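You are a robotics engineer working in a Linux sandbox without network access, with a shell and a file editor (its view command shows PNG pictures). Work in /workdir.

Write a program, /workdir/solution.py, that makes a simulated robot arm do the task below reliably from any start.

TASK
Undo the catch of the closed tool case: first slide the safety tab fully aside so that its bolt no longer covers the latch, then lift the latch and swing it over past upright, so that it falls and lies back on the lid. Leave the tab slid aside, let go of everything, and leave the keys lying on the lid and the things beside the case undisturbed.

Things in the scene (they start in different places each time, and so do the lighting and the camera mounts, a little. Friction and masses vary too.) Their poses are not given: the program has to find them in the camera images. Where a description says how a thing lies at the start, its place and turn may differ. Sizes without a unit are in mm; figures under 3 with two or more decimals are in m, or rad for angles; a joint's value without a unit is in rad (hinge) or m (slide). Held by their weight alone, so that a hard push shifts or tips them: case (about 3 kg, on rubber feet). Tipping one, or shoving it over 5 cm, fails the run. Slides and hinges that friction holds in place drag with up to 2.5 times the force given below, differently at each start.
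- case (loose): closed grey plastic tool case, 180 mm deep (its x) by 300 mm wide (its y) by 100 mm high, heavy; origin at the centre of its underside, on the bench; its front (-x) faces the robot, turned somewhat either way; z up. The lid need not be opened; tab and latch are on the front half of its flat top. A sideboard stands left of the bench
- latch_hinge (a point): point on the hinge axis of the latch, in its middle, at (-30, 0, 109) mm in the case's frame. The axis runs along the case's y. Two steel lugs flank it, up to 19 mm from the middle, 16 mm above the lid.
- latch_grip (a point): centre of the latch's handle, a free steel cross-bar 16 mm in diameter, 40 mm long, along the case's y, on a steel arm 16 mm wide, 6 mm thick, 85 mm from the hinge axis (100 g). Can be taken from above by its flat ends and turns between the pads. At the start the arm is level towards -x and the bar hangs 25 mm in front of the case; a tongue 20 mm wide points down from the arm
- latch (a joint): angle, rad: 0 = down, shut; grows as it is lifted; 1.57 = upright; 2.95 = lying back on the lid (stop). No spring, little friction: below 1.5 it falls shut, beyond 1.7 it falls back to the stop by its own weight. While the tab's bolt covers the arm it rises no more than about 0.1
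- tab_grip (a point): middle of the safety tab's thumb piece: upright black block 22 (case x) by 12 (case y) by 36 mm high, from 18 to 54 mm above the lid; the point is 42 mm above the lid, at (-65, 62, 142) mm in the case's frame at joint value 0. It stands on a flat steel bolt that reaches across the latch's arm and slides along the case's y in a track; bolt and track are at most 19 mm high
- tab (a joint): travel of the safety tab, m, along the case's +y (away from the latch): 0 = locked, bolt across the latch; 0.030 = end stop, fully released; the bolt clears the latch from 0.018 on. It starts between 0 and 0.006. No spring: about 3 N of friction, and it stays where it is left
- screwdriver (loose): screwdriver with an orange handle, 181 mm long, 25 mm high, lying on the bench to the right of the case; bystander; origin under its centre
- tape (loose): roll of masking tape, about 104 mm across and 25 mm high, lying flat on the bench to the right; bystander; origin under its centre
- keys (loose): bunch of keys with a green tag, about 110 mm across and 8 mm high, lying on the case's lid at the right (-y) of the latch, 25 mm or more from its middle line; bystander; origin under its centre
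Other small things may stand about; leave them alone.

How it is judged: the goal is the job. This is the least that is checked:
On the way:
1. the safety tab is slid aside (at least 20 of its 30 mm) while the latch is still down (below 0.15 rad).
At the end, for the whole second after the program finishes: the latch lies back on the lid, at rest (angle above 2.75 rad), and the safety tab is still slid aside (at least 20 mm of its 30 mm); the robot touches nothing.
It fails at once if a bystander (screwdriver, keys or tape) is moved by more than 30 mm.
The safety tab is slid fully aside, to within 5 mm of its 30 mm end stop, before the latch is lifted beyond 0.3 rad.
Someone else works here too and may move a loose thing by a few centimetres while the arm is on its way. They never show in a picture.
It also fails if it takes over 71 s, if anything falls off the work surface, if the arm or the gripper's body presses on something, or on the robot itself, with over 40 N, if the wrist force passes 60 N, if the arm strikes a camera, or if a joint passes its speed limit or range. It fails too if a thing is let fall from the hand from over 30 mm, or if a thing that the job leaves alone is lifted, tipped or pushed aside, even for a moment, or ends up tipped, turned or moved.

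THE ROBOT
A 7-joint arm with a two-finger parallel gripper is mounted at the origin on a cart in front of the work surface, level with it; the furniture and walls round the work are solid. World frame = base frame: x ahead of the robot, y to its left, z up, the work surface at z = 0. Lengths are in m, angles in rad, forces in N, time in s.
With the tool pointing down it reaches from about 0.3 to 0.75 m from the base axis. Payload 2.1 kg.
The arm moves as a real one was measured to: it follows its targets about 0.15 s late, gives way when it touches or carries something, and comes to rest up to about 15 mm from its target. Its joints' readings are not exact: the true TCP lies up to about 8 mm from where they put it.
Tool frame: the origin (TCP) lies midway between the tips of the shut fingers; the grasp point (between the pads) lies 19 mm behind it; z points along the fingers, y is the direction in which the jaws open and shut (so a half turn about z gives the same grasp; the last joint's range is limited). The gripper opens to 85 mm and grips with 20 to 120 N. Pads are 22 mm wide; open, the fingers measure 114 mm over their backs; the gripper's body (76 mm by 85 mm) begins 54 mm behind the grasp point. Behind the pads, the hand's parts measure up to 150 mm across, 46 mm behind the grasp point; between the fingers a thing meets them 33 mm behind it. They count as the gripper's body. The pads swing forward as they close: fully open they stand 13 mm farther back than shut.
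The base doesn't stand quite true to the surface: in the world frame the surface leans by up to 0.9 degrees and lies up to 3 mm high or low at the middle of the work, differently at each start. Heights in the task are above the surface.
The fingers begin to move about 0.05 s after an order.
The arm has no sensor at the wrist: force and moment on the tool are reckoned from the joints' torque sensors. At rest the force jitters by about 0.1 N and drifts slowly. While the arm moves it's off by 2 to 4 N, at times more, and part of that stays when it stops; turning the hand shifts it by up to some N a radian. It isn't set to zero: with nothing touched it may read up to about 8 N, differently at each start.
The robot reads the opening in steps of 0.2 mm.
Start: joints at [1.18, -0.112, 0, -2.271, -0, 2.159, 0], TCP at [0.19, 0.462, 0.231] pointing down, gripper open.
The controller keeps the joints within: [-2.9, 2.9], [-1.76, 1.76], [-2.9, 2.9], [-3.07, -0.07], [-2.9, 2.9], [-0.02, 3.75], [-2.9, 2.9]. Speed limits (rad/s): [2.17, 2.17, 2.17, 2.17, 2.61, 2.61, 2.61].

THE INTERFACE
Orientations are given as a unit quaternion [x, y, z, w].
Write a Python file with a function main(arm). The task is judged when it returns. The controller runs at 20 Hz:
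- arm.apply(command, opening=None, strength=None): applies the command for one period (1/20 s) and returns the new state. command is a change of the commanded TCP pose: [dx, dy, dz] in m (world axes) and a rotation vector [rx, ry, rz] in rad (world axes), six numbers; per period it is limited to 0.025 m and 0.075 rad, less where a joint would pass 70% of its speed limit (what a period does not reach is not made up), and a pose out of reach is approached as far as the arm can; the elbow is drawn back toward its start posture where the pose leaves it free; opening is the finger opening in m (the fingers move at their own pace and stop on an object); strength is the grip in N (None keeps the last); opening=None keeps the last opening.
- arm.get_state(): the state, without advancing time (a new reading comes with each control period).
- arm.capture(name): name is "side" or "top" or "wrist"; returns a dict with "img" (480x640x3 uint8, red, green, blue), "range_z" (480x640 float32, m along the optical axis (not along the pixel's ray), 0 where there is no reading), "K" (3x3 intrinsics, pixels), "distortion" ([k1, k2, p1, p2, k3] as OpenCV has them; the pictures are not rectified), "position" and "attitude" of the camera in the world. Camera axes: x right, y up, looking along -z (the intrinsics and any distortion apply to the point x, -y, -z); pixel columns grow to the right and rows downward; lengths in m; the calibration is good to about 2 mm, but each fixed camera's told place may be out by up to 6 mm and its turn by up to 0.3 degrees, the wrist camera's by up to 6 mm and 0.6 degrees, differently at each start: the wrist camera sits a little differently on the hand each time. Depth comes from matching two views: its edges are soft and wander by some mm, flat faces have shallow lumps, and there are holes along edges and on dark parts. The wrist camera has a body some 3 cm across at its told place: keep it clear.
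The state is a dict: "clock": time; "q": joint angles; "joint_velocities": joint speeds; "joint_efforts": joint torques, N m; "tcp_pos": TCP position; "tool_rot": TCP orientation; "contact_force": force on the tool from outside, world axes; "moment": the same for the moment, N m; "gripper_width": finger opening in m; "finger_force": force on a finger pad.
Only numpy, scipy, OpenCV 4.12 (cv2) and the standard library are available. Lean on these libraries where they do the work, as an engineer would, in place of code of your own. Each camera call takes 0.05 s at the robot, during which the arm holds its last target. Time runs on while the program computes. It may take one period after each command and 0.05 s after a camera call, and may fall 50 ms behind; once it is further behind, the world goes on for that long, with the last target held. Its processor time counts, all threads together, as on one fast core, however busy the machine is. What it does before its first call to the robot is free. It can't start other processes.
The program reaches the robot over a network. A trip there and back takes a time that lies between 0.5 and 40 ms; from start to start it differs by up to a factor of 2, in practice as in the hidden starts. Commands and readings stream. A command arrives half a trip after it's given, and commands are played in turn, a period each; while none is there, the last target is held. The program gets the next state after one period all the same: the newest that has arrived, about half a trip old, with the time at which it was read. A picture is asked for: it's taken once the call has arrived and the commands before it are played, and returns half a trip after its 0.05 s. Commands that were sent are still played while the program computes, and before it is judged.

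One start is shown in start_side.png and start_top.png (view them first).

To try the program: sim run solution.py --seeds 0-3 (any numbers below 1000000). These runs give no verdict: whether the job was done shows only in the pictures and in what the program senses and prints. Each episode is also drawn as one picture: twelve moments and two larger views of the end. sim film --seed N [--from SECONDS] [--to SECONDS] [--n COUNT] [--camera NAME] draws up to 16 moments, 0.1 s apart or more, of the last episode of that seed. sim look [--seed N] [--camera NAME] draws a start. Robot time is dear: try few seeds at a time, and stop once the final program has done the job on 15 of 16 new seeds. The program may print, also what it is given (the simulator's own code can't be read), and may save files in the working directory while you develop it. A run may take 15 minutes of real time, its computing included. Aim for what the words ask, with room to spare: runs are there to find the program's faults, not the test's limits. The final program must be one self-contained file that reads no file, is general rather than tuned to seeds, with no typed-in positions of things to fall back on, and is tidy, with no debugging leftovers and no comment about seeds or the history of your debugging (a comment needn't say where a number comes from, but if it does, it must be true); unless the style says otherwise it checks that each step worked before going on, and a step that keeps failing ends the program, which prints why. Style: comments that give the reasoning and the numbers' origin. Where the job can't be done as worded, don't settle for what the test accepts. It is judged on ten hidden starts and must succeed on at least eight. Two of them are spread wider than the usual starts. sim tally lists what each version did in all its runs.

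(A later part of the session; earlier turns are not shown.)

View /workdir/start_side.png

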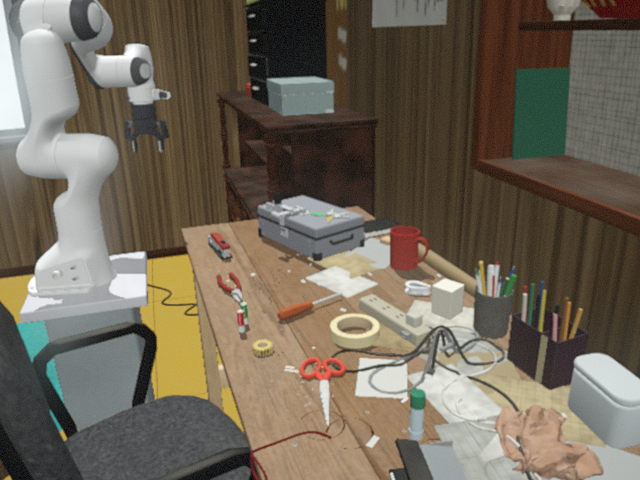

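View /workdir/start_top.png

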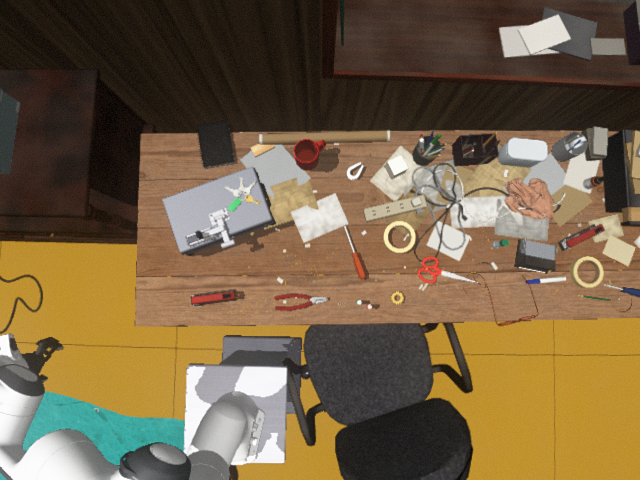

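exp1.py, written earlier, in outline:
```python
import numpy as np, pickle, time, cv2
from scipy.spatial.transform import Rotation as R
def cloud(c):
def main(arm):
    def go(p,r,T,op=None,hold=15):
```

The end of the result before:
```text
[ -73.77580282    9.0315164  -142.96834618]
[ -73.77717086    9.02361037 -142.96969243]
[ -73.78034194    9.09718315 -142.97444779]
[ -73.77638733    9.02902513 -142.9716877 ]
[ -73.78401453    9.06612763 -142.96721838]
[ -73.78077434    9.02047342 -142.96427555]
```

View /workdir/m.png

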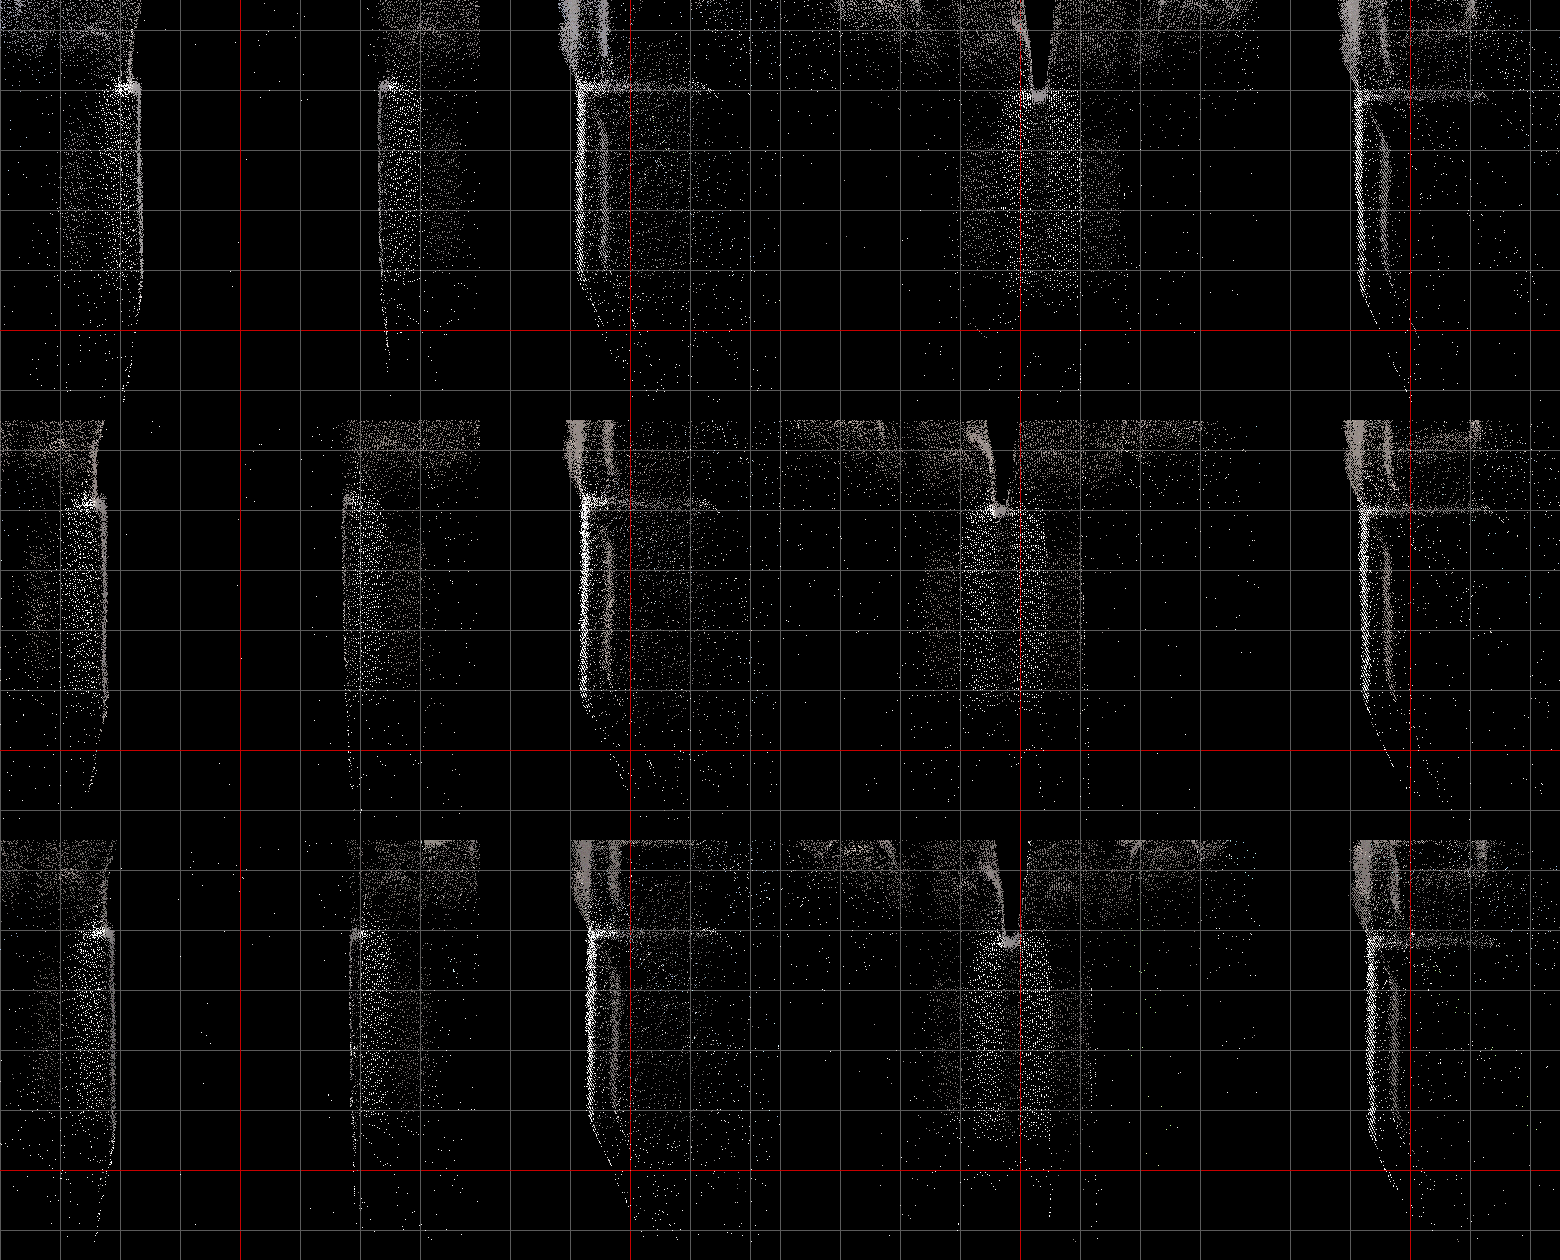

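```bash
cd /workdir; cat > an2.py <<'E'
import cv2,numpy as np,pickle,glob
from exp1 import cloud,R
exec(open('an.py').read().split('rows=[]')[0])
rows=[]
fs=sorted(glob.glob('d/e1*'))
d=pickle.load(open(fs[0],'rb'));cc,yaw=d['case']
for i in (0,2,4):
    c,s=d['caps'][i];P=cloud(c);k=c['range_z']>0
    T=R.from_euler('z',-yaw).apply(P[k]-[*cc,0.1])*1e3;col=c['img'][k]
    T[:,2]*=-1
    m=abs(T[:,1])<25; m2=(T[:,1]>50)&(T[:,1]<80); m3=(T[:,0]<-100)|((T[:,0]>-75)&(T[:,0]<-50))
    rows.append(np.hstack([plot(T[m],(0,2),(-135,-10,-60,40),col[m],4),plot(T[m2],(0,2),(-110,-40,-60,40),col[m2],4),plot(T[m3],(1,2),(-40,130,-60,40),col[m3],4)]))
cv2.imwrite('m.png',np.vstack(rows))
P=cloud(d['top']);k=(d['top']['range_z']>0)&(P[...,2]>0.12)&(P[...,1]>0.1)&(P[...,0]>0.35)&(P[...,0]<.9)
print(np.percentile(P[k],[.5,5,50,99.5],axis=0))
import matplotlib
E
python3 an2.py
python3 -c "
import pickle,glob,numpy as np
d=pickle.load(open(sorted(glob.glob('/workdir/d/e1*'))[0],'rb'))
for s,p,q in d['log'][80:200:3]: print(round(s['clock'],2),(p*1e3).round(1),((s['tcp_pos']-p)*1e3).round(1),s['contact_force'].round(1),s['gripper_width'],s['q'].round(2))
"
```

View /workdir/m.png

```text
[[0.51715711 0.12271291 0.12255565]
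 [0.58770864 0.36955363 0.15493624]
 [0.73822989 0.4433134  0.3121364 ]
 [0.89838317 0.56964507 0.3193161 ]]
4.11 [518.3  46.5 300. ] [ 2.3 -2.1 -1.4] [-4.2 -0.5 -2.1] 0.085332 [ 0.36 -0.13 -0.26 -2.11 -0.05  2.01  0.15]
4.26 [518.3  46.5 300. ] [ 2.3 -2.1 -1.4] [-4.4 -0.7 -2.1] 0.085332 [ 0.35 -0.13 -0.25 -2.11 -0.05  2.01  0.15]
4.47 [518.2  46.8 299. ] [ 2.4 -2.4 -0.4] [-4.7 -0.7 -2.2] 0.080964 [ 0.33 -0.13 -0.23 -2.11 -0.05  2.01  0.15]
4.62 [517.7  48.  294.1] [ 2.9 -3.4  4. ] [-4.8 -1.  -1.8] 0.060216 [ 0.32 -0.13 -0.22 -2.11 -0.04  2.01  0.15]
4.78 [516.7  50.1 286. ] [ 3.5 -4.3  9.1] [-4.8 -0.7 -0.8] 0.050076 [ 0.31 -0.12 -0.21 -2.11 -0.04  2.01  0.15]
4.92 [515.6  52.7 275.6] [ 2.6 -5.  12.1] [-4.5 -2.  -0.3] 0.050076 [ 0.3  -0.11 -0.2  -2.12 -0.04  2.01  0.15]
5.08 [514.3  55.7 264. ] [-0.7 -5.7 13.2] [-4.6 -2.3 -0.3] 0.050076 [ 0.3  -0.1  -0.19 -2.13 -0.04  2.02  0.15]
5.22 [512.9  58.8 252. ] [-1.3 -5.8 13.5] [-3.8 -1.   0.6] 0.050076 [ 0.29 -0.09 -0.18 -2.15 -0.03  2.04  0.15]
5.38 [511.6  61.7 240.7] [-1.5 -5.6 12.6] [-4.3 -1.6  0.4] 0.050076 [ 0.28 -0.08 -0.16 -2.17 -0.03  2.07  0.16]
5.53 [510.6  64.1 231. ] [-1.7 -5.2 10.8] [-4.3 -2.   0.2] 0.050076 [ 0.28 -0.07 -0.15 -2.19 -0.03  2.1   0.16]
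5.67 [509.7  66.  223.9] [-2.  -4.5  8.2] [-5.1 -1.7 -0.2] 0.050076 [ 0.27 -0.07 -0.14 -2.21 -0.03  2.13  0.17]
5.83 [509.3  66.9 220.3] [-2.3 -3.7  4.6] [-4.8 -2.7 -0.2] 0.050076 [ 0.27 -0.06 -0.14 -2.22 -0.03  2.15  0.17]
5.97 [509.3  67.  220. ] [-2.5 -2.9  1.2] [-5.8 -2.1 -0.2] 0.050076 [ 0.26 -0.06 -0.13 -2.23 -0.03  2.16  0.17]
6.12 [509.3  67.  220. ] [-2.3 -2.9  1. ] [-5.5 -2.1 -0.1] 0.050076 [ 0.26 -0.06 -0.12 -2.23 -0.02  2.16  0.17]
6.28 [509.3  67.  220. ] [-2.2 -3.   1. ] [-5.9 -2.1  0. ] 0.050076 [ 0.25 -0.06 -0.12 -2.23 -0.02  2.16  0.17]
6.42 [509.3  67.  220. ] [-2.2 -2.9  1. ] [-5.9 -2.  -0.1] 0.050076 [ 0.24 -0.06 -0.11 -2.23 -0.02  2.16  0.17]
6.58 [509.3  67.  220. ] [-2.2 -2.9  1. ] [-5.9 -2.  -0.1] 0.050076 [ 0.24 -0.06 -0.11 -2.23 -0.02  2.16  0.17]
6.78 [509.2  68.1 219.2] [-2.1 -4.1  1.9] [-5.7 -2.1 -0.2] 0.04524 [ 0.23 -0.06 -0.1  -2.23 -0.02  2.16  0.17]
6.93 [508.8  73.6 215.3] [-1.9 -8.5  5.6] [-5.2 -2.2  0. ] 0.039936 [ 0.23 -0.06 -0.1  -2.23 -0.02  2.16  0.17]
7.08 [508.3  81.8 209.4] [ -2.2 -11.4   8.6] [-4.7 -3.1 -0.1] 0.039936 [ 0.23 -0.05 -0.09 -2.24 -0.02  2.17  0.18]
7.23 [507.6  91.2 202.8] [ -2.5 -12.3   9. ] [-4.8 -2.8 -0.2] 0.039936 [ 0.23 -0.04 -0.07 -2.24 -0.02  2.18  0.19]
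7.38 [507.  100.  196.5] [ -2.3 -12.1   8. ] [-4.9 -3.2  0.1] 0.039936 [ 0.23 -0.03 -0.05 -2.25 -0.02  2.2   0.21]
7.53 [506.5 106.6 191.8] [ -2.1 -10.4   6.1] [-5.6 -2.  -0.3] 0.039936 [ 0.23 -0.02 -0.04 -2.25 -0.02  2.21  0.23]
7.68 [506.3 109.2 190. ] [-2.1 -6.7  3. ] [-4.2 -2.2 -0.4] 0.039936 [ 0.23 -0.01 -0.03 -2.25 -0.02  2.23  0.24]
7.83 [506.3 109.2 190. ] [-1.9 -4.   0.9] [-4.  -2.   0.1] 0.039936 [ 0.23 -0.   -0.02 -2.25 -0.02  2.23  0.24]
7.98 [506.3 109.2 190. ] [-1.8 -4.   0.9] [-3.8 -2.5  0.5] 0.039936 [ 0.23 -0.   -0.02 -2.25 -0.02  2.23  0.24]
8.13 [506.3 109.2 190. ] [-1.8 -4.   0.9] [-3.8 -2.4  0.4] 0.039936 [ 0.23 -0.   -0.02 -2.25 -0.02  2.23  0.24]
8.28 [506.3 109.2 190. ] [-1.8 -4.   0.9] [-3.9 -2.4  0.5] 0.039936 [ 0.23 -0.   -0.02 -2.25 -0.02  2.23  0.24]
8.43 [506.3 109.2 190. ] [-1.7 -4.   0.9] [-3.8 -2.4  0.5] 0.039936 [ 0.23 -0.   -0.02 -2.25 -0.02  2.23  0.24]
8.65 [503.1 105.5 190. ] [ 1.5 -0.4  0.9] [-3.9 -2.4  0.6] 0.051948 [ 0.23 -0.   -0.02 -2.25 -0.02  2.23  0.24]
8.8 [494.9  96.3 190. ] [ 8.5  8.1 -0.4] [-3.8 -1.3  0.8] 0.069888 [ 0.23 -0.   -0.02 -2.26 -0.02  2.23  0.24]
8.95 [483.8  83.8 190. ] [14.1 13.3 -3.7] [-4.3 -1.2 -0.7] 0.070044 [ 0.22 -0.01 -0.02 -2.27 -0.02  2.23  0.24]
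9.1 [472.   70.6 190. ] [15.9 13.7 -4.4] [-3.7 -2.6 -0.8] 0.070044 [ 0.21 -0.04 -0.03 -2.31 -0.02  2.23  0.24]
9.25 [461.7  58.9 190. ] [13.8 11.9 -3.2] [-4.1 -1.7 -0.2] 0.070044 [ 0.2  -0.08 -0.04 -2.36 -0.02  2.24  0.23]
9.4 [454.9  51.3 190. ] [ 8.8  8.1 -2.1] [-5.1 -1.6 -0.9] 0.070044 [ 0.18 -0.13 -0.05 -2.4  -0.02  2.24  0.21]
9.55 [453.4  49.6 190. ] [ 2.   2.6 -1.5] [-4.4 -2.  -0.4] 0.070044 [ 0.17 -0.15 -0.06 -2.43 -0.02  2.25  0.19]
9.7 [453.4  49.6 190. ] [-0.9  1.  -0.8] [-4.2 -1.2  0.1] 0.070044 [ 0.17 -0.17 -0.06 -2.45 -0.02  2.25  0.19]
9.85 [453.4  49.6 190. ] [-0.8  1.  -0.8] [-4.4 -1.4  0.1] 0.070044 [ 0.17 -0.17 -0.06 -2.45 -0.02  2.26  0.19]
10.0 [453.4  49.6 190. ] [-0.7  1.  -0.8] [-4.4 -1.6 -0.1] 0.070044 [ 0.17 -0.17 -0.06 -2.45 -0.02  2.26  0.19]
10.15 [453.4  49.6 190. ] [-0.7  1.  -0.8] [-4.3 -1.6  0. ] 0.070044 [ 0.17 -0.17 -0.06 -2.45 -0.02  2.26  0.19]
Traceback (most recent call last):
  File "/workdir/an2.py", line 16, in <module>
    import matplotlib
ModuleNotFoundError: No module named 'matplotlib'
```

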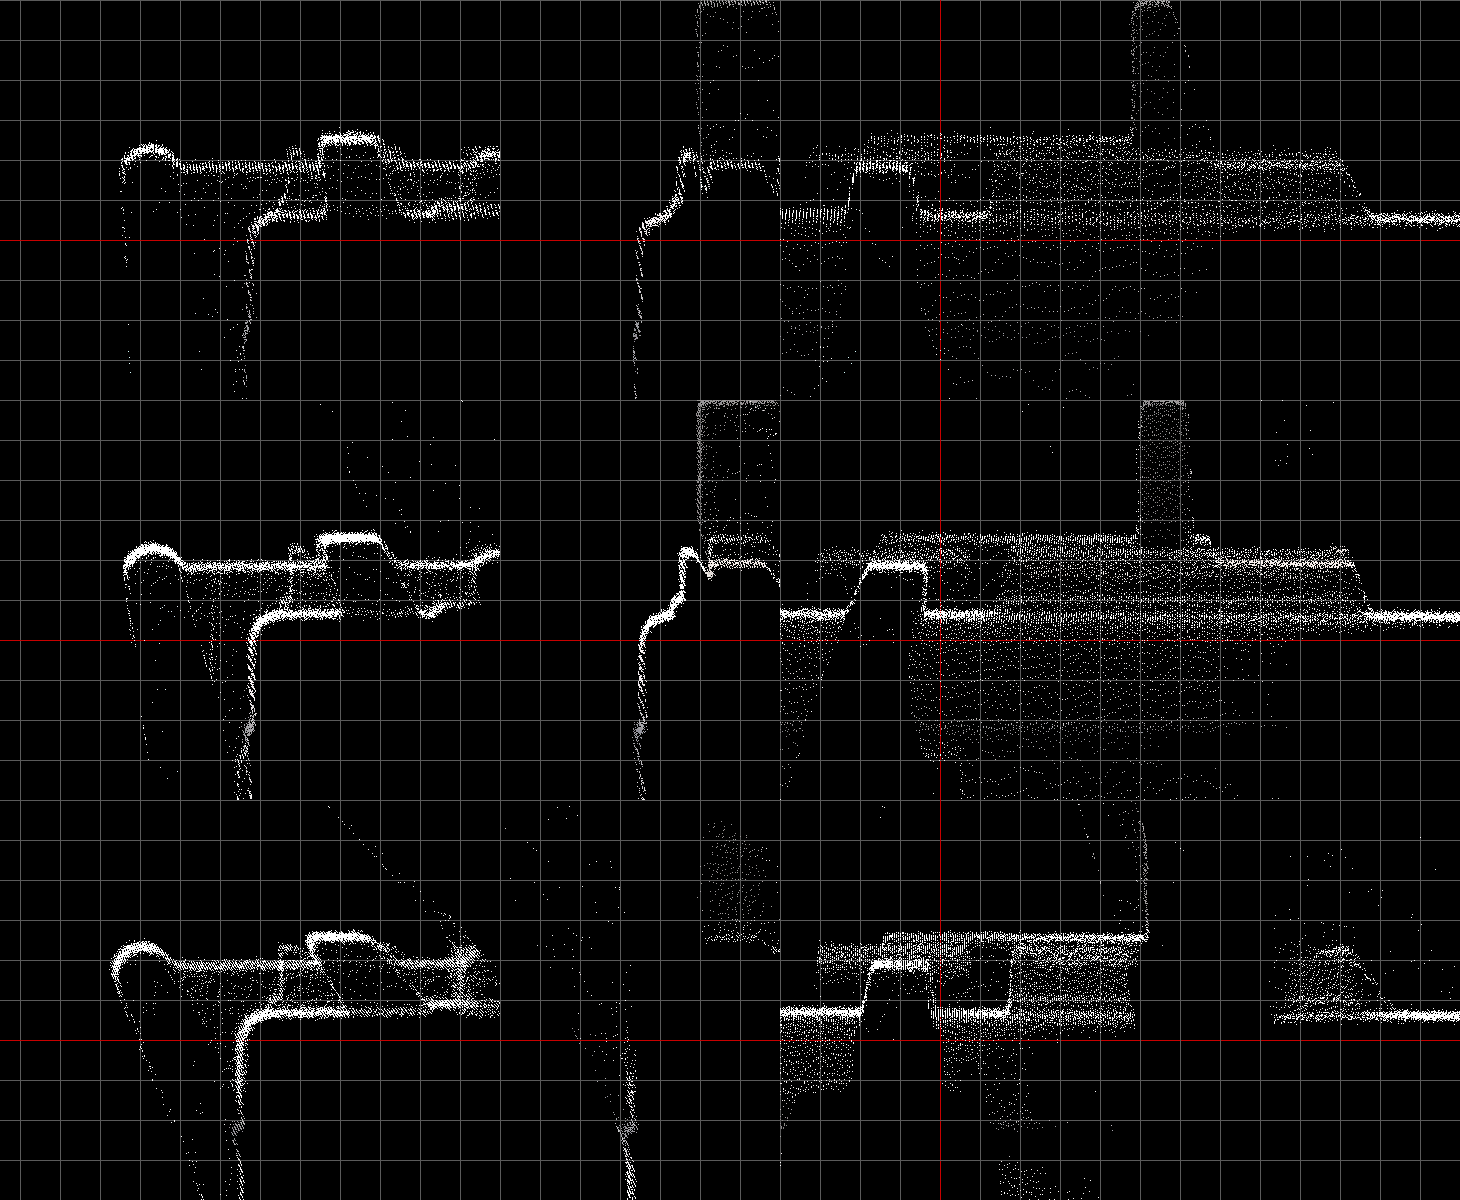

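```bash
cd /workdir; cat > solution.py <<'E'
"""Undo the tool case's catch: slide the safety tab aside, then swing the latch over.

The top camera finds the case roughly. Everything that needs millimetres is measured with the
wrist camera, after that camera has been calibrated against the fingers it can see: what counts
then is only where a thing lies relative to the pads, so errors of the camera mount and of the
joint readings drop out. The case is measured again at every stage of an approach, the last time
with the fingers already round the part, because someone may move it meanwhile.

Both parts are taken from above with the jaws along the case's y. Lengths are in m.
"""
from collections import deque
from dataclasses import dataclass

import cv2
import numpy as np
from scipy.spatial.transform import Rotation

# ---- The case, from the task's description. The "lid frame" is the case's frame raised to the lid.
LID_HEIGHT = 0.100
LID_SIZE = np.array([0.180, 0.300])
FRONT_X = -0.090
HINGE = np.array([-0.030, 0.0, 0.009])
LATCH_RADIUS = 0.085
LATCH_STOP = 2.95
BAR_LENGTH, BAR_RADIUS = 0.040, 0.008
TAB_X, TAB_Y, TAB_TOP = -0.065, 0.062, 0.054
TAB_THICKNESS, TAB_STROKE = 0.012, 0.030

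# ---- The hand.
PERIOD = 0.05
LAG_PERIODS = 3            # the arm follows 0.15 s late
PAD_HALF_WIDTH = 0.011
PAD_LENGTH = 0.038         # twice the 19 mm from the tips to the grasp point
PAD_RETREAT = 0.0015       # how much farther back the pads were seen at 40 mm open than shut
# Fingers down, jaws along the case's y, camera on the robot's side, where it sees the case's front.
HAND_ON_CASE = Rotation.from_euler("x", np.pi)

# ---- Choices.
SURVEY = np.array([-0.060, 0.0, 0.190])   # TCP in the lid frame; from here the whole lid is in view
CLEAR_HEIGHT = TAB_TOP + 0.030            # tips above everything on the lid
TAB_OPENING = 0.040        # 14 mm of play on either side of the thumb piece
BAR_OPENING = 0.070        # 15 mm of play at either end of the bar
TAB_TIP_HEIGHT = 0.029     # tips 10 mm above bolt and track, 25 mm of pad on the thumb piece
BAR_DEPTH = 0.015          # bar's centre behind the TCP: its whole end face is on the pad
GRIP = 30.0                # N; the latch weighs 1 N, and a light grip lets the bar turn easily
TAB_DONE = 0.027           # the task wants 25 mm; 2 mm are kept for the error of the measurement
# At 2.80 rad the latch falls the last 12 mm (30 are allowed) and the tips are 24 mm above the
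# lid, well clear of the 8 mm high keys.
RELEASE_ANGLE = 2.80
BUMP_FORCE = 10.0          # N; above the 2 to 4 N by which the reading errs in motion
# N; above the tab's worst drag plus that error (7.5 + 4), below what should shove 3 kg on rubber.
WORK_FORCE = 15.0
TRIES = 3
LAST_START = 52.0          # s; a try begun later might not end within the 71 s


class StepFailed(Exception):
    """A step did not have the effect it should have had."""


@dataclass
class Frame:
    """A pose in the world."""
    origin: np.ndarray
    rot: Rotation

    def world(self, local):
        return np.asarray(local) @ self.rot.as_matrix().T + self.origin

    def local(self, world):
        return (np.asarray(world) - self.origin) @ self.rot.as_matrix()

    def shifted(self, offset, rotvec=(0.0, 0.0, 0.0)):
        """This frame moved, then turned, in its own axes."""
        return Frame(self.world(offset), self.rot * Rotation.from_rotvec(rotvec))


def bar_centre(angle):
    """The centre of the latch's handle in the lid frame."""
    return HINGE + LATCH_RADIUS * np.array([-np.cos(angle), 0.0, np.sin(angle)])


# ======================================================================== perception

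class Camera:
    """Turns one camera's depth pictures into world points."""

    def __init__(self, arm, name):
        self.arm, self.name, self.rays = arm, name, None

    def points(self, max_step=None):
        """A new cloud. With max_step, pixels on a depth jump larger than that are left out:
        the soft edges of the depth picture would otherwise put points in mid-air."""
        shot = self.arm.capture(self.name)
        depth = shot["range_z"]
        if self.rays is None:
            rows, cols = np.indices(depth.shape, dtype=np.float32)
            pixels = np.stack([cols, rows], axis=-1).reshape(-1, 1, 2)
            xy = cv2.undistortPoints(pixels, shot["K"], shot["distortion"]).reshape(*depth.shape, 2)
            self.rays = np.dstack([xy[..., 0], -xy[..., 1], -np.ones_like(depth)])
        valid = depth > 0
        if max_step is not None:
            kernel = np.ones((3, 3), np.uint8)
            nearest = cv2.erode(np.where(valid, depth, np.float32(99)), kernel)
            valid &= cv2.dilate(depth, kernel) - nearest < max_step
        pose = Frame(np.asarray(shot["position"]), Rotation.from_quat(shot["attitude"]))
        return pose.world(self.rays[valid] * depth[valid, None])


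def within(points, x=None, y=None, z=None):
    """The points that lie inside the given (low, high) ranges."""
    for axis, limits in enumerate((x, y, z)):
        if limits is not None:
            points = points[(points[:, axis] > limits[0]) & (points[:, axis] < limits[1])]
    return points


def need(points, count, what):
    if len(points) < count:
        raise StepFailed(f"cannot see {what}")
    return points


def densest(values, width):
    """The median of the values in the most crowded interval of this width."""
    values = np.sort(values)
    ends = np.searchsorted(values, values + width)
    start = np.argmax(ends - np.arange(len(values)))
    return np.median(values[start:ends[start]])


def middle(values, length, what):
    """The middle of a part of known length, from its two ends; stray points are ignored."""
    values = values[np.abs(values - densest(values, length)) < 0.5 * length + 0.005]
    low, high = np.percentile(values, [2, 98])
    if not 0.6 * length < high - low < length + 0.006:
        raise StepFailed(f"{what} looks {1e3 * (high - low):.0f} mm long, not {1e3 * length:.0f}")
    return 0.5 * (low + high)


def find_lid_from_above(points):
    """A rough lid frame: the lid-sized rectangle at the lid's height, within the arm's reach."""
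    cell, corner, shape = 0.004, np.array([0.2, -0.7]), (200, 350)
    points = within(points, x=(0.2, 0.999), y=(-0.7, 0.699), z=(LID_HEIGHT - 0.025, LID_HEIGHT + 0.06))
    grid = np.zeros(shape, np.uint8)
    grid[tuple(((points[:, :2] - corner) / cell).astype(int).T)] = 1
    grid = cv2.morphologyEx(grid, cv2.MORPH_CLOSE, np.ones((3, 3), np.uint8))
    # A 100 mm disc fits on the lid but not on the latch's handle or on a mug next to the case.
    grid = cv2.morphologyEx(grid, cv2.MORPH_OPEN, cv2.getStructuringElement(cv2.MORPH_ELLIPSE, (25, 25)))
    best, best_misfit = None, 0.04
    for contour in cv2.findContours(grid, cv2.RETR_EXTERNAL, cv2.CHAIN_APPROX_NONE)[0]:
        outline = (contour[:, 0, ::-1] + 0.5) * cell + corner
        box = cv2.boxPoints(cv2.minAreaRect(outline.astype(np.float32)))
        short, long = sorted([box[1] - box[0], box[2] - box[1]], key=np.linalg.norm)
        misfit = np.abs(np.linalg.norm([short, long], axis=1) - LID_SIZE).max()
        if misfit < best_misfit:
            centre = box.mean(axis=0)
            back = short * np.sign(short @ centre)    # the front faces the robot
            best = Frame(np.append(centre, LID_HEIGHT), Rotation.from_euler("z", np.arctan2(back[1], back[0])))
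            best_misfit = misfit
    if best is None:
        raise StepFailed("the top camera shows nothing of the lid's size")
    return best


def camera_error(tool_points, opening):
    """By how much the wrist camera misplaces the pads, in the tool frame, at 40 mm open.

    Each axis has its own face: the pads' narrow sides that face the camera give x, their gripping
    faces y, and the ledge at their rear end z. The windows allow for 8 mm of error."""
    near = within(tool_points, x=(-0.022, 0.020), y=(-0.036, 0.036), z=(-0.050, -0.015))
    pads = need(within(near, z=(-0.030, -0.015)), 200, "the pads")
    # The finger's own side lies 4 mm behind the pad's, so only the nearest points are searched.
    side = densest(pads[pads[:, 0] < np.percentile(pads[:, 0], 5) + 0.003, 0], 0.0015)
    inner_x = (side + 0.007, side + 0.019)
    faces = [densest(need(within(pads, x=inner_x, y=half), 15, "a pad's face")[:, 1], 0.0015)
             for half in ((-0.036, 0.0), (0.0, 0.036))]
    if abs(faces[1] - faces[0] - opening) > 0.003:
        raise StepFailed("the pads do not look as far apart as they are")
    ledges = np.vstack([within(near, x=(side + 0.003, side + 0.019), y=span)
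                        for span in ((faces[0] - 0.003, faces[0]), (faces[1], faces[1] + 0.003))])
    rear = densest(need(ledges, 30, "the pads' rear ends")[:, 2], 0.0015)
    error = np.array([side + PAD_HALF_WIDTH, np.mean(faces), rear + PAD_LENGTH + PAD_RETREAT])
    if np.abs(error).max() > 0.010:
        raise StepFailed("the pads are not where the wrist camera should see them")
    return error


def fit_lid_plane(points, lid, fit_tilt):
    """The lid frame with its height, and if asked its tilt, set to the lid's top."""
    top = need(within(lid.local(points), x=(-0.08, 0.08), y=(-0.14, 0.14), z=(-0.03, 0.03)), 1000, "the lid")[::4]
    plane = np.array([0.0, 0.0, densest(top[:, 2], 0.004)])
    if fit_tilt:
        design = np.column_stack([top[:, :2], np.ones(len(top))])
        for band in (0.004, 0.003, 0.002, 0.002):      # narrowing, to shed keys and fittings
            flat = np.abs(design @ plane - top[:, 2]) < band
            plane = np.linalg.lstsq(design[flat], top[flat, 2], rcond=None)[0]
    return lid.shifted([0.0, 0.0, plane[2]], [plane[1], -plane[0], 0.0])


def fit_front_edge(points, lid):
    """The lid frame with its x and its turn set to the lid's front edge."""
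    top = within(lid.local(points), x=(-0.17, 0.0), y=(-0.2, 0.2), z=(-0.003, 0.003))
    strips = np.floor(top[:, 1] / 0.004)
    edge = []
    for strip in np.unique(strips):
        members = top[strips == strip]
        if len(members) >= 30:
            edge.append(members[np.argpartition(members[:, 0], 2)[2], :2])    # third: skips strays
    edge = need(np.array(edge), 15, "the lid's front edge")
    # In some strips a finger or the latch hides the edge: take the line that most strips agree on.
    candidates = []
    for slope in np.linspace(-0.4, 0.4, 81):
        offsets = edge[:, 0] - slope * edge[:, 1]
        candidates.append(np.abs(offsets - densest(offsets, 0.003)) < 0.0015)
    edge = need(edge[max(candidates, key=np.sum)], 15, "a straight front edge")
    slope, offset = np.polyfit(edge[:, 1], edge[:, 0], 1)
    return lid.shifted([offset, 0.0, 0.0], [0.0, 0.0, -np.arctan(slope)]).shifted([-FRONT_X, 0.0, 0.0])


def fit_bar(points, lid, angle):
    """The lid frame with its y set to the middle of the latch's handle, which must be at this angle."""
    x, _, z = bar_centre(angle)
    bar = within(lid.local(points), x=(x - 0.009, x + 0.009), y=(-0.1, 0.1), z=(z + 0.003, z + BAR_RADIUS + 0.004))
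    need(bar, 60, f"the latch's handle at {angle:.2f} rad")
    return lid.shifted([0.0, middle(bar[:, 1], BAR_LENGTH, "the latch's handle"), 0.0])


def tab_travel(points, lid):
    """How far the tab is slid aside, from the top face of its thumb piece."""
    top = within(lid.local(points), x=(TAB_X - 0.015, TAB_X + 0.015),
                 y=(TAB_Y - 0.015, TAB_Y + TAB_STROKE + 0.015), z=(TAB_TOP - 0.004, TAB_TOP + 0.005))
    return middle(need(top, 30, "the tab")[:, 1], TAB_THICKNESS, "the tab's top") - TAB_Y


# ======================================================================== motion

class Hand:
    """The arm, moved by TCP poses. Joint friction leaves it some mm and about a degree short of
    its target, so in free space the command is trimmed until the readings match the aim."""

    def __init__(self, arm):
        self.arm = arm
        self.state = arm.get_state()
        self.aim = self.sent = self.pose
        self.past_aims = deque([self.aim] * (LAG_PERIODS + 1), maxlen=LAG_PERIODS + 1)
        self.forces = deque([np.asarray(self.state["contact_force"])], maxlen=4)
        self.trim = np.zeros(6)
        self.opening = None

    @property
    def pose(self):
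        return Frame(np.asarray(self.state["tcp_pos"]), Rotation.from_quat(self.state["tool_rot"]))

    @property
    def force(self):
        """Mean over 0.2 s. The reading has no true zero: only its changes mean anything."""
        return np.mean(self.forces, axis=0)

    @staticmethod
    def gap(to, start):
        return np.append(to.origin - start.origin, (to.rot * start.rot.inv()).as_rotvec())

    def step(self, aim, trim_gain=0.0):
        """One period. The trim is learnt against the aim of 0.15 s ago, so that lag is not taken for error."""
        self.aim = aim
        target = Frame(aim.origin + self.trim[:3], Rotation.from_rotvec(self.trim[3:]) * aim.rot)
        self.state = self.arm.apply(self.gap(target, self.sent), opening=self.opening, strength=GRIP)
        self.sent = target
        self.past_aims.append(aim)
        self.forces.append(np.asarray(self.state["contact_force"]))
        limit = np.repeat([0.020, 0.06], 3)    # a little more than the arm may be off at rest
        self.trim = np.clip(self.trim + trim_gain * self.gap(self.past_aims[0], self.pose), -limit, limit)

    def hold(self, seconds):
        for _ in range(round(seconds / PERIOD)):
            self.step(self.aim)

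    def move(self, goal, speed, guarded=True):
        """A straight, eased move at this mean speed, then up to 1.2 s to get within 1 mm of the goal."""
        start, way, rest_force = self.aim, self.gap(goal, self.aim), self.force
        seconds = max(np.linalg.norm(way[:3]) / speed, np.linalg.norm(way[3:]) / 0.6, 0.3)
        count = int(np.ceil(seconds / PERIOD))
        for i in range(1, count + 25):
            u = min(i / count, 1.0)
            share = u * u * (3 - 2 * u)
            self.step(Frame(start.origin + share * way[:3], Rotation.from_rotvec(share * way[3:]) * start.rot),
                      trim_gain=0.12)
            if guarded and np.linalg.norm(self.force - rest_force) > BUMP_FORCE:
                self.unload()
                raise StepFailed("the hand bumped into something")
            if i > count + LAG_PERIODS and np.linalg.norm(goal.origin - self.pose.origin) < 0.001:
                break

    def unload(self):
        """Stop pushing: bring the command back to where the hand is, over 0.2 s."""
        start, here = self.sent.origin, self.pose.origin
        self.trim[:3] = 0.0
        for share in (0.25, 0.5, 0.75, 1.0):
            self.step(Frame(start + share * (here - start), self.aim.rot))

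    def set_jaws(self, opening):
        """Drive the fingers until they have arrived or stopped on something; returns their opening."""
        self.opening = opening
        self.hold(0.2)
        for _ in range(30):
            before = self.state["gripper_width"]
            self.hold(0.1)
            if abs(self.state["gripper_width"] - before) < 0.0003:
                break
        return self.state["gripper_width"]


# ======================================================================== the job

class Job:
    def __init__(self, arm):
        self.hand = Hand(arm)
        self.top, self.wrist = Camera(arm, "top"), Camera(arm, "wrist")
        self.camera_error = None
        self.lid = None

    def over(self, local):
        return Frame(self.lid.world(local), self.lid.rot * HAND_ON_CASE)

    def look(self, latch_angle=0.0, fit_tilt=False):
        """Measure the lid frame afresh with the wrist camera; returns the points, less the hand's own."""
        points = self.wrist.points(max_step=0.006)
        tool = self.hand.pose
        p = tool.local(points) - self.camera_error
        finger = ((p[:, 2] < 0.003) & (np.abs(p[:, 0]) < 0.020)
                  & (np.abs(p[:, 1]) > 0.5 * self.hand.state["gripper_width"] - 0.004))
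        points = tool.world(p[~finger & (p[:, 2] > -PAD_LENGTH)])
        points = within(points, z=(LID_HEIGHT - 0.04, LID_HEIGHT + 0.09))
        lid = fit_front_edge(points, fit_lid_plane(points, self.lid, fit_tilt))
        self.lid = fit_bar(points, lid, latch_angle)
        return points

    def rise(self):
        """Straight up, with the jaws open, until the tips are clear of everything on the lid."""
        x, y, z = self.lid.local(self.hand.aim.origin)
        if z < CLEAR_HEIGHT - 0.001:
            self.hand.move(Frame(self.lid.world([x, y, CLEAR_HEIGHT]), self.hand.aim.rot), 0.08, guarded=False)

    def find_case(self):
        self.lid = find_lid_from_above(self.top.points())

    def survey(self):
        """Go where the whole lid is in view; calibrate the camera there and measure the lid's tilt."""
        self.hand.opening = TAB_OPENING
        self.hand.move(self.over(SURVEY), 0.16, guarded=False)
        if self.camera_error is None:
            self.hand.set_jaws(TAB_OPENING)
            self.camera_error = camera_error(self.hand.pose.local(self.wrist.points()),
                                             self.hand.state["gripper_width"])
        self.look(fit_tilt=True)

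    def approach(self, locate, heights, opening):
        """Come down on a part in stages. locate() measures it and returns its (x, y) on the lid.

        The hand goes on to the next height only once a new picture shows it in line with the part:
        within 4 mm on the way, 2.5 mm at the end, where the narrowest margin (bar on pad) is 3 mm."""
        self.hand.opening = opening
        spot = locate()
        for height in heights:
            for _ in range(4):
                self.hand.move(self.over([*spot, height]), 0.10 if height >= CLEAR_HEIGHT else 0.05)
                spot = locate()
                miss = np.linalg.norm(self.lid.local(self.hand.pose.origin) - [*spot, height])
                if miss < (0.0025 if height == heights[-1] else 0.004):
                    break
                if miss > 0.008 and height < CLEAR_HEIGHT:    # too far to go sideways among the parts
                    raise StepFailed("the case moved while the hand came down")
            else:
                raise StepFailed(f"the hand stays {1e3 * miss:.0f} mm out of line")

    def grip(self, width, what):
        held = self.hand.set_jaws(0.0)
        if abs(held - width) > 0.004:
            raise StepFailed(f"the jaws closed to {1e3 * held:.0f} mm on {what}, not to {1e3 * width:.0f}")

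    def locate_tab(self):
        points = self.look()
        return TAB_X, TAB_Y + tab_travel(points, self.lid)

    def locate_bar(self):
        self.look()
        return bar_centre(0.0)[:2]

    def slide_tab(self):
        """Take the thumb piece, slide it to its end stop, let go, and see that it is there."""
        self.approach(self.locate_tab, (CLEAR_HEIGHT, TAB_TIP_HEIGHT), TAB_OPENING)
        remaining = TAB_Y + TAB_STROKE - self.lid.local(self.hand.pose.origin)[1]
        try:
            self.grip(TAB_THICKNESS, "the tab")
            self.push_to_stop(remaining)
        finally:
            self.hand.unload()
            self.hand.set_jaws(TAB_OPENING)
        self.rise()
        travel = self.locate_tab()[1] - TAB_Y
        if travel < TAB_DONE:
            raise StepFailed(f"the tab went only to {1e3 * travel:.0f} mm")
        print(f"tab slid to {1e3 * travel:.1f} mm")

    def push_to_stop(self, remaining):
        """The arm gives way under the tab's drag, so the command runs ahead at 20 mm/s until the
        hand itself has gone 2 mm more than is needed or the force shows the end stop."""
        hand, along = self.hand, self.lid.rot.apply([0.0, 1.0, 0.0])
        start, rest_force, drag = hand.pose.origin, hand.force, 0.0
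        for _ in range(round((remaining + 0.035) / 0.001)):
            hand.step(Frame(hand.aim.origin + 0.001 * along, hand.aim.rot))
            gone, push = (hand.pose.origin - start) @ along, (rest_force - hand.force) @ along
            if gone < remaining - 0.004:
                drag = push
            if gone > remaining + 0.002 or push > min(max(drag, 3.0) + 5.0, WORK_FORCE):
                break

    def swing_latch(self):
        """Take the handle by its ends, lead it over until it is nearly down, and let go."""
        tip = bar_centre(0.0)[2] - BAR_DEPTH
        self.approach(self.locate_bar, (CLEAR_HEIGHT, 0.035, tip), BAR_OPENING)
        try:
            self.grip(BAR_LENGTH, "the latch's handle")
            self.follow_arc()
        finally:
            self.hand.unload()
            self.hand.set_jaws(BAR_OPENING)
        self.rise()

    def follow_arc(self):
        """Lead the handle round the hinge with the hand upright; the bar turns between the pads.

        The arc starts where the hand holds the bar, so an off-centre grip does not shift it. The trim
        is faded out: the hinge guides the hand now, and the arm's give takes up what misfit remains."""
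        hand = self.hand
        rot, rest_force = hand.aim.rot, hand.force
        offset = self.lid.local(hand.pose.origin) - bar_centre(0.0)

        def lead(angle):
            hand.trim *= 0.85
            hand.step(Frame(self.lid.world(bar_centre(angle) + offset), rot))
            x, _, z = self.lid.local(hand.pose.origin) - offset - HINGE
            return np.pi / 2 + np.arctan2(x, z)

        angle, rate = 0.0, 0.0
        while angle < LATCH_STOP:
            # Up to 0.6 rad/s (50 mm/s), easing to a quarter of that for the end.
            rate = min(rate + 0.04, 0.6, max(0.15, 1.5 * (RELEASE_ANGLE - angle)))
            angle += rate * PERIOD
            reached = lead(angle)
            if hand.state["gripper_width"] < BAR_LENGTH - 0.006:
                raise StepFailed("the handle slipped out of the jaws")
            if reached >= RELEASE_ANGLE:
                return
            if np.linalg.norm(hand.force - rest_force) > WORK_FORCE:
                break
        if reached < RELEASE_ANGLE - 0.1:
            # Let go here, the latch would drop: lay it down again first.
            for back in np.arange(reached, 0.0, -0.6 * PERIOD):
                lead(back)
            hand.hold(0.3)
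            raise StepFailed(f"the latch resisted at {reached:.2f} rad")

    def check_result(self):
        """From above the middle of the lid both the lying latch and the tab are in view."""
        self.hand.move(self.over(SURVEY + [0.06, 0.03, -0.04]), 0.12, guarded=False)
        self.hand.set_jaws(0.085)
        travel = tab_travel(self.look(LATCH_STOP), self.lid)
        if travel < TAB_STROKE - 0.005:
            raise StepFailed(f"the tab is back at {1e3 * travel:.0f} mm")
        print(f"done: the latch lies back on the lid, the tab is at {1e3 * travel:.1f} mm")

    def recover(self):
        """After a failure the case may be anywhere near: back off and measure it from afar."""
        self.rise()
        self.survey()

    def attempt(self, step, before_retry=None):
        for count in range(TRIES):
            try:
                if count and before_retry:
                    before_retry()
                return step()
            except StepFailed as why:
                print(f"{step.__name__}, try {count + 1}: {why}")
                if self.hand.state["clock"] > LAST_START:
                    raise StepFailed(f"no time is left to repeat {step.__name__}") from why
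        raise StepFailed(f"{step.__name__} failed {TRIES} times")


def main(arm):
    job = Job(arm)
    try:
        job.attempt(job.find_case)
        job.attempt(job.survey)
        job.attempt(job.slide_tab, job.recover)
        job.attempt(job.swing_latch, job.recover)
        job.attempt(job.check_result)
    except StepFailed as why:
        print(f"giving up: {why}")
        if job.lid is not None:
            job.rise()
E
cat > off.py <<'E'
import pickle,glob,time,numpy as np
from solution import *
np.set_printoptions(precision=1,suppress=True)
class A:
    def capture(s,n): return s.top if n=='top' else s.c
    def get_state(s): return s.s
for f in sorted(glob.glob('d/e1*')):
    d=pickle.load(open(f,'rb'));a=A();a.top=d['top'];a.c,a.s=d['caps'][2]
    j=Job(a);j.find_case();print('top',j.lid.origin*1e3,j.lid.rot.as_euler('xyz',True))
    j.camera_error=camera_error(j.hand.pose.local(j.wrist.points()),a.s['gripper_width']);print('cam',j.camera_error*1e3)
    for i,(a.c,a.s) in enumerate(d['caps']):
        j.hand.state=a.s;t=time.process_time()
        try:
            p=j.look(fit_tilt=i==0);t=time.process_time()-t
            b=within(j.lid.local(p),x=(-.13,-.1),y=(.011,.018),z=(.013,.022))
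            print(i,j.lid.world(bar_centre(0))*1e3,j.lid.rot.as_euler('xyz',True),'barx %.1f top %.1f t %.2f'%(np.mean(np.percentile(b[:,0],[3,97]))*1e3,np.percentile(b[:,2],85)*1e3,t),end=' ')
            print('tab %.1f'%(tab_travel(p,j.lid)*1e3))
        except Exception as e: print(i,repr(e))
E
python3 off.py
```

```text
top [570.4  43.8 100. ] [ 0.   0.  -2.1]
cam [ 2.7  3.3 -1. ]
0 [469.8  37.3 113.9] [-0.5 -0.5 -0.2] barx -117.4 top 17.0 t 0.27 tab 3.0
1 [469.2  38.5 114. ] [-0.5 -0.5 -0.1] barx -117.1 top 17.1 t 0.28 tab 3.3
2 [470.2  40.6 114.1] [-0.5 -0.5 -0.1] barx -117.0 top 17.0 t 0.25 tab 2.8
3 [468.   40.3 114.6] [-0.5 -0.5 -0.1] barx -117.4 top 17.2 t 0.21 3 StepFailed("the tab's top looks 4 mm long, not 12")
4 [467.4  40.7 114.6] [-0.5 -0.5 -0.1] barx -117.7 top 16.9 t 0.22 4 StepFailed('cannot see the tab')
5 [468.5  39.6 114.7] [-0.5 -0.5 -0.1] barx -118.0 top 17.1 t 0.23 tab 3.3
6 [468.3  39.5 114.7] [-0.5 -0.5 -0.2] barx -117.6 top 17.0 t 0.22 tab 3.8
top [582. -96. 100.] [0. 0. 0.]
cam [ 3.4 -2.6 -1.8]
0 [ 469.9 -100.4  117.7] [-0.5 -0.9 -0.5] barx -117.2 top 17.0 t 0.29 tab 3.1
1 [469.7 -98.2 117.8] [-0.5 -0.9 -0.3] barx -116.6 top 17.0 t 0.29 tab 3.3
2 [470.8 -96.4 118.3] [-0.5 -0.9 -0.3] barx -117.1 top 17.0 t 0.30 tab 2.7
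3 [468.2 -97.  118.1] [-0.5 -0.9 -0.4] barx -117.7 top 16.9 t 0.24 3 StepFailed('cannot see the tab')
4 [467.7 -96.5 118.1] [-0.5 -0.9 -0.4] barx -117.0 top 16.8 t 0.24 4 StepFailed('cannot see the tab')
5 [468.5 -97.5 118.2] [-0.5 -0.9 -0.4] barx -117.3 top 17.2 t 0.23 tab 3.4
6 [468.5 -97.8 118.2] [-0.5 -0.9 -0.4] barx -117.5 top 17.1 t 0.24 tab 3.8
top [558.7 -84.2 100. ] [0.  0.  4.1]
cam [ 4.4 -1.3  0.1]
0 [448.1 -92.4 115.3] [ 0.3 -1.   2.9] barx -117.4 top 16.8 t 0.26 tab 2.1
1 [447.7 -91.1 114.8] [ 0.3 -1.   3. ] barx -116.7 top 16.7 t 0.26 tab 2.1
2 [448.6 -89.4 114.7] [ 0.3 -1.   3. ] barx -116.8 top 16.7 t 0.27 tab 1.7
3 [446.3 -90.4 115.1] [ 0.3 -1.   3. ] barx -117.1 top 16.9 t 0.23 3 StepFailed('cannot see the tab')
4 [445.9 -90.2 115. ] [ 0.3 -1.   3.1] barx -117.0 top 16.8 t 0.24 4 StepFailed('cannot see the tab')
5 [446.7 -91.2 115.4] [ 0.3 -1.   2.9] barx -117.5 top 16.8 t 0.22 tab 2.9
6 [446.6 -91.3 115.4] [ 0.3 -1.   2.9] barx -117.1 top 16.9 t 0.22 tab 3.0
```

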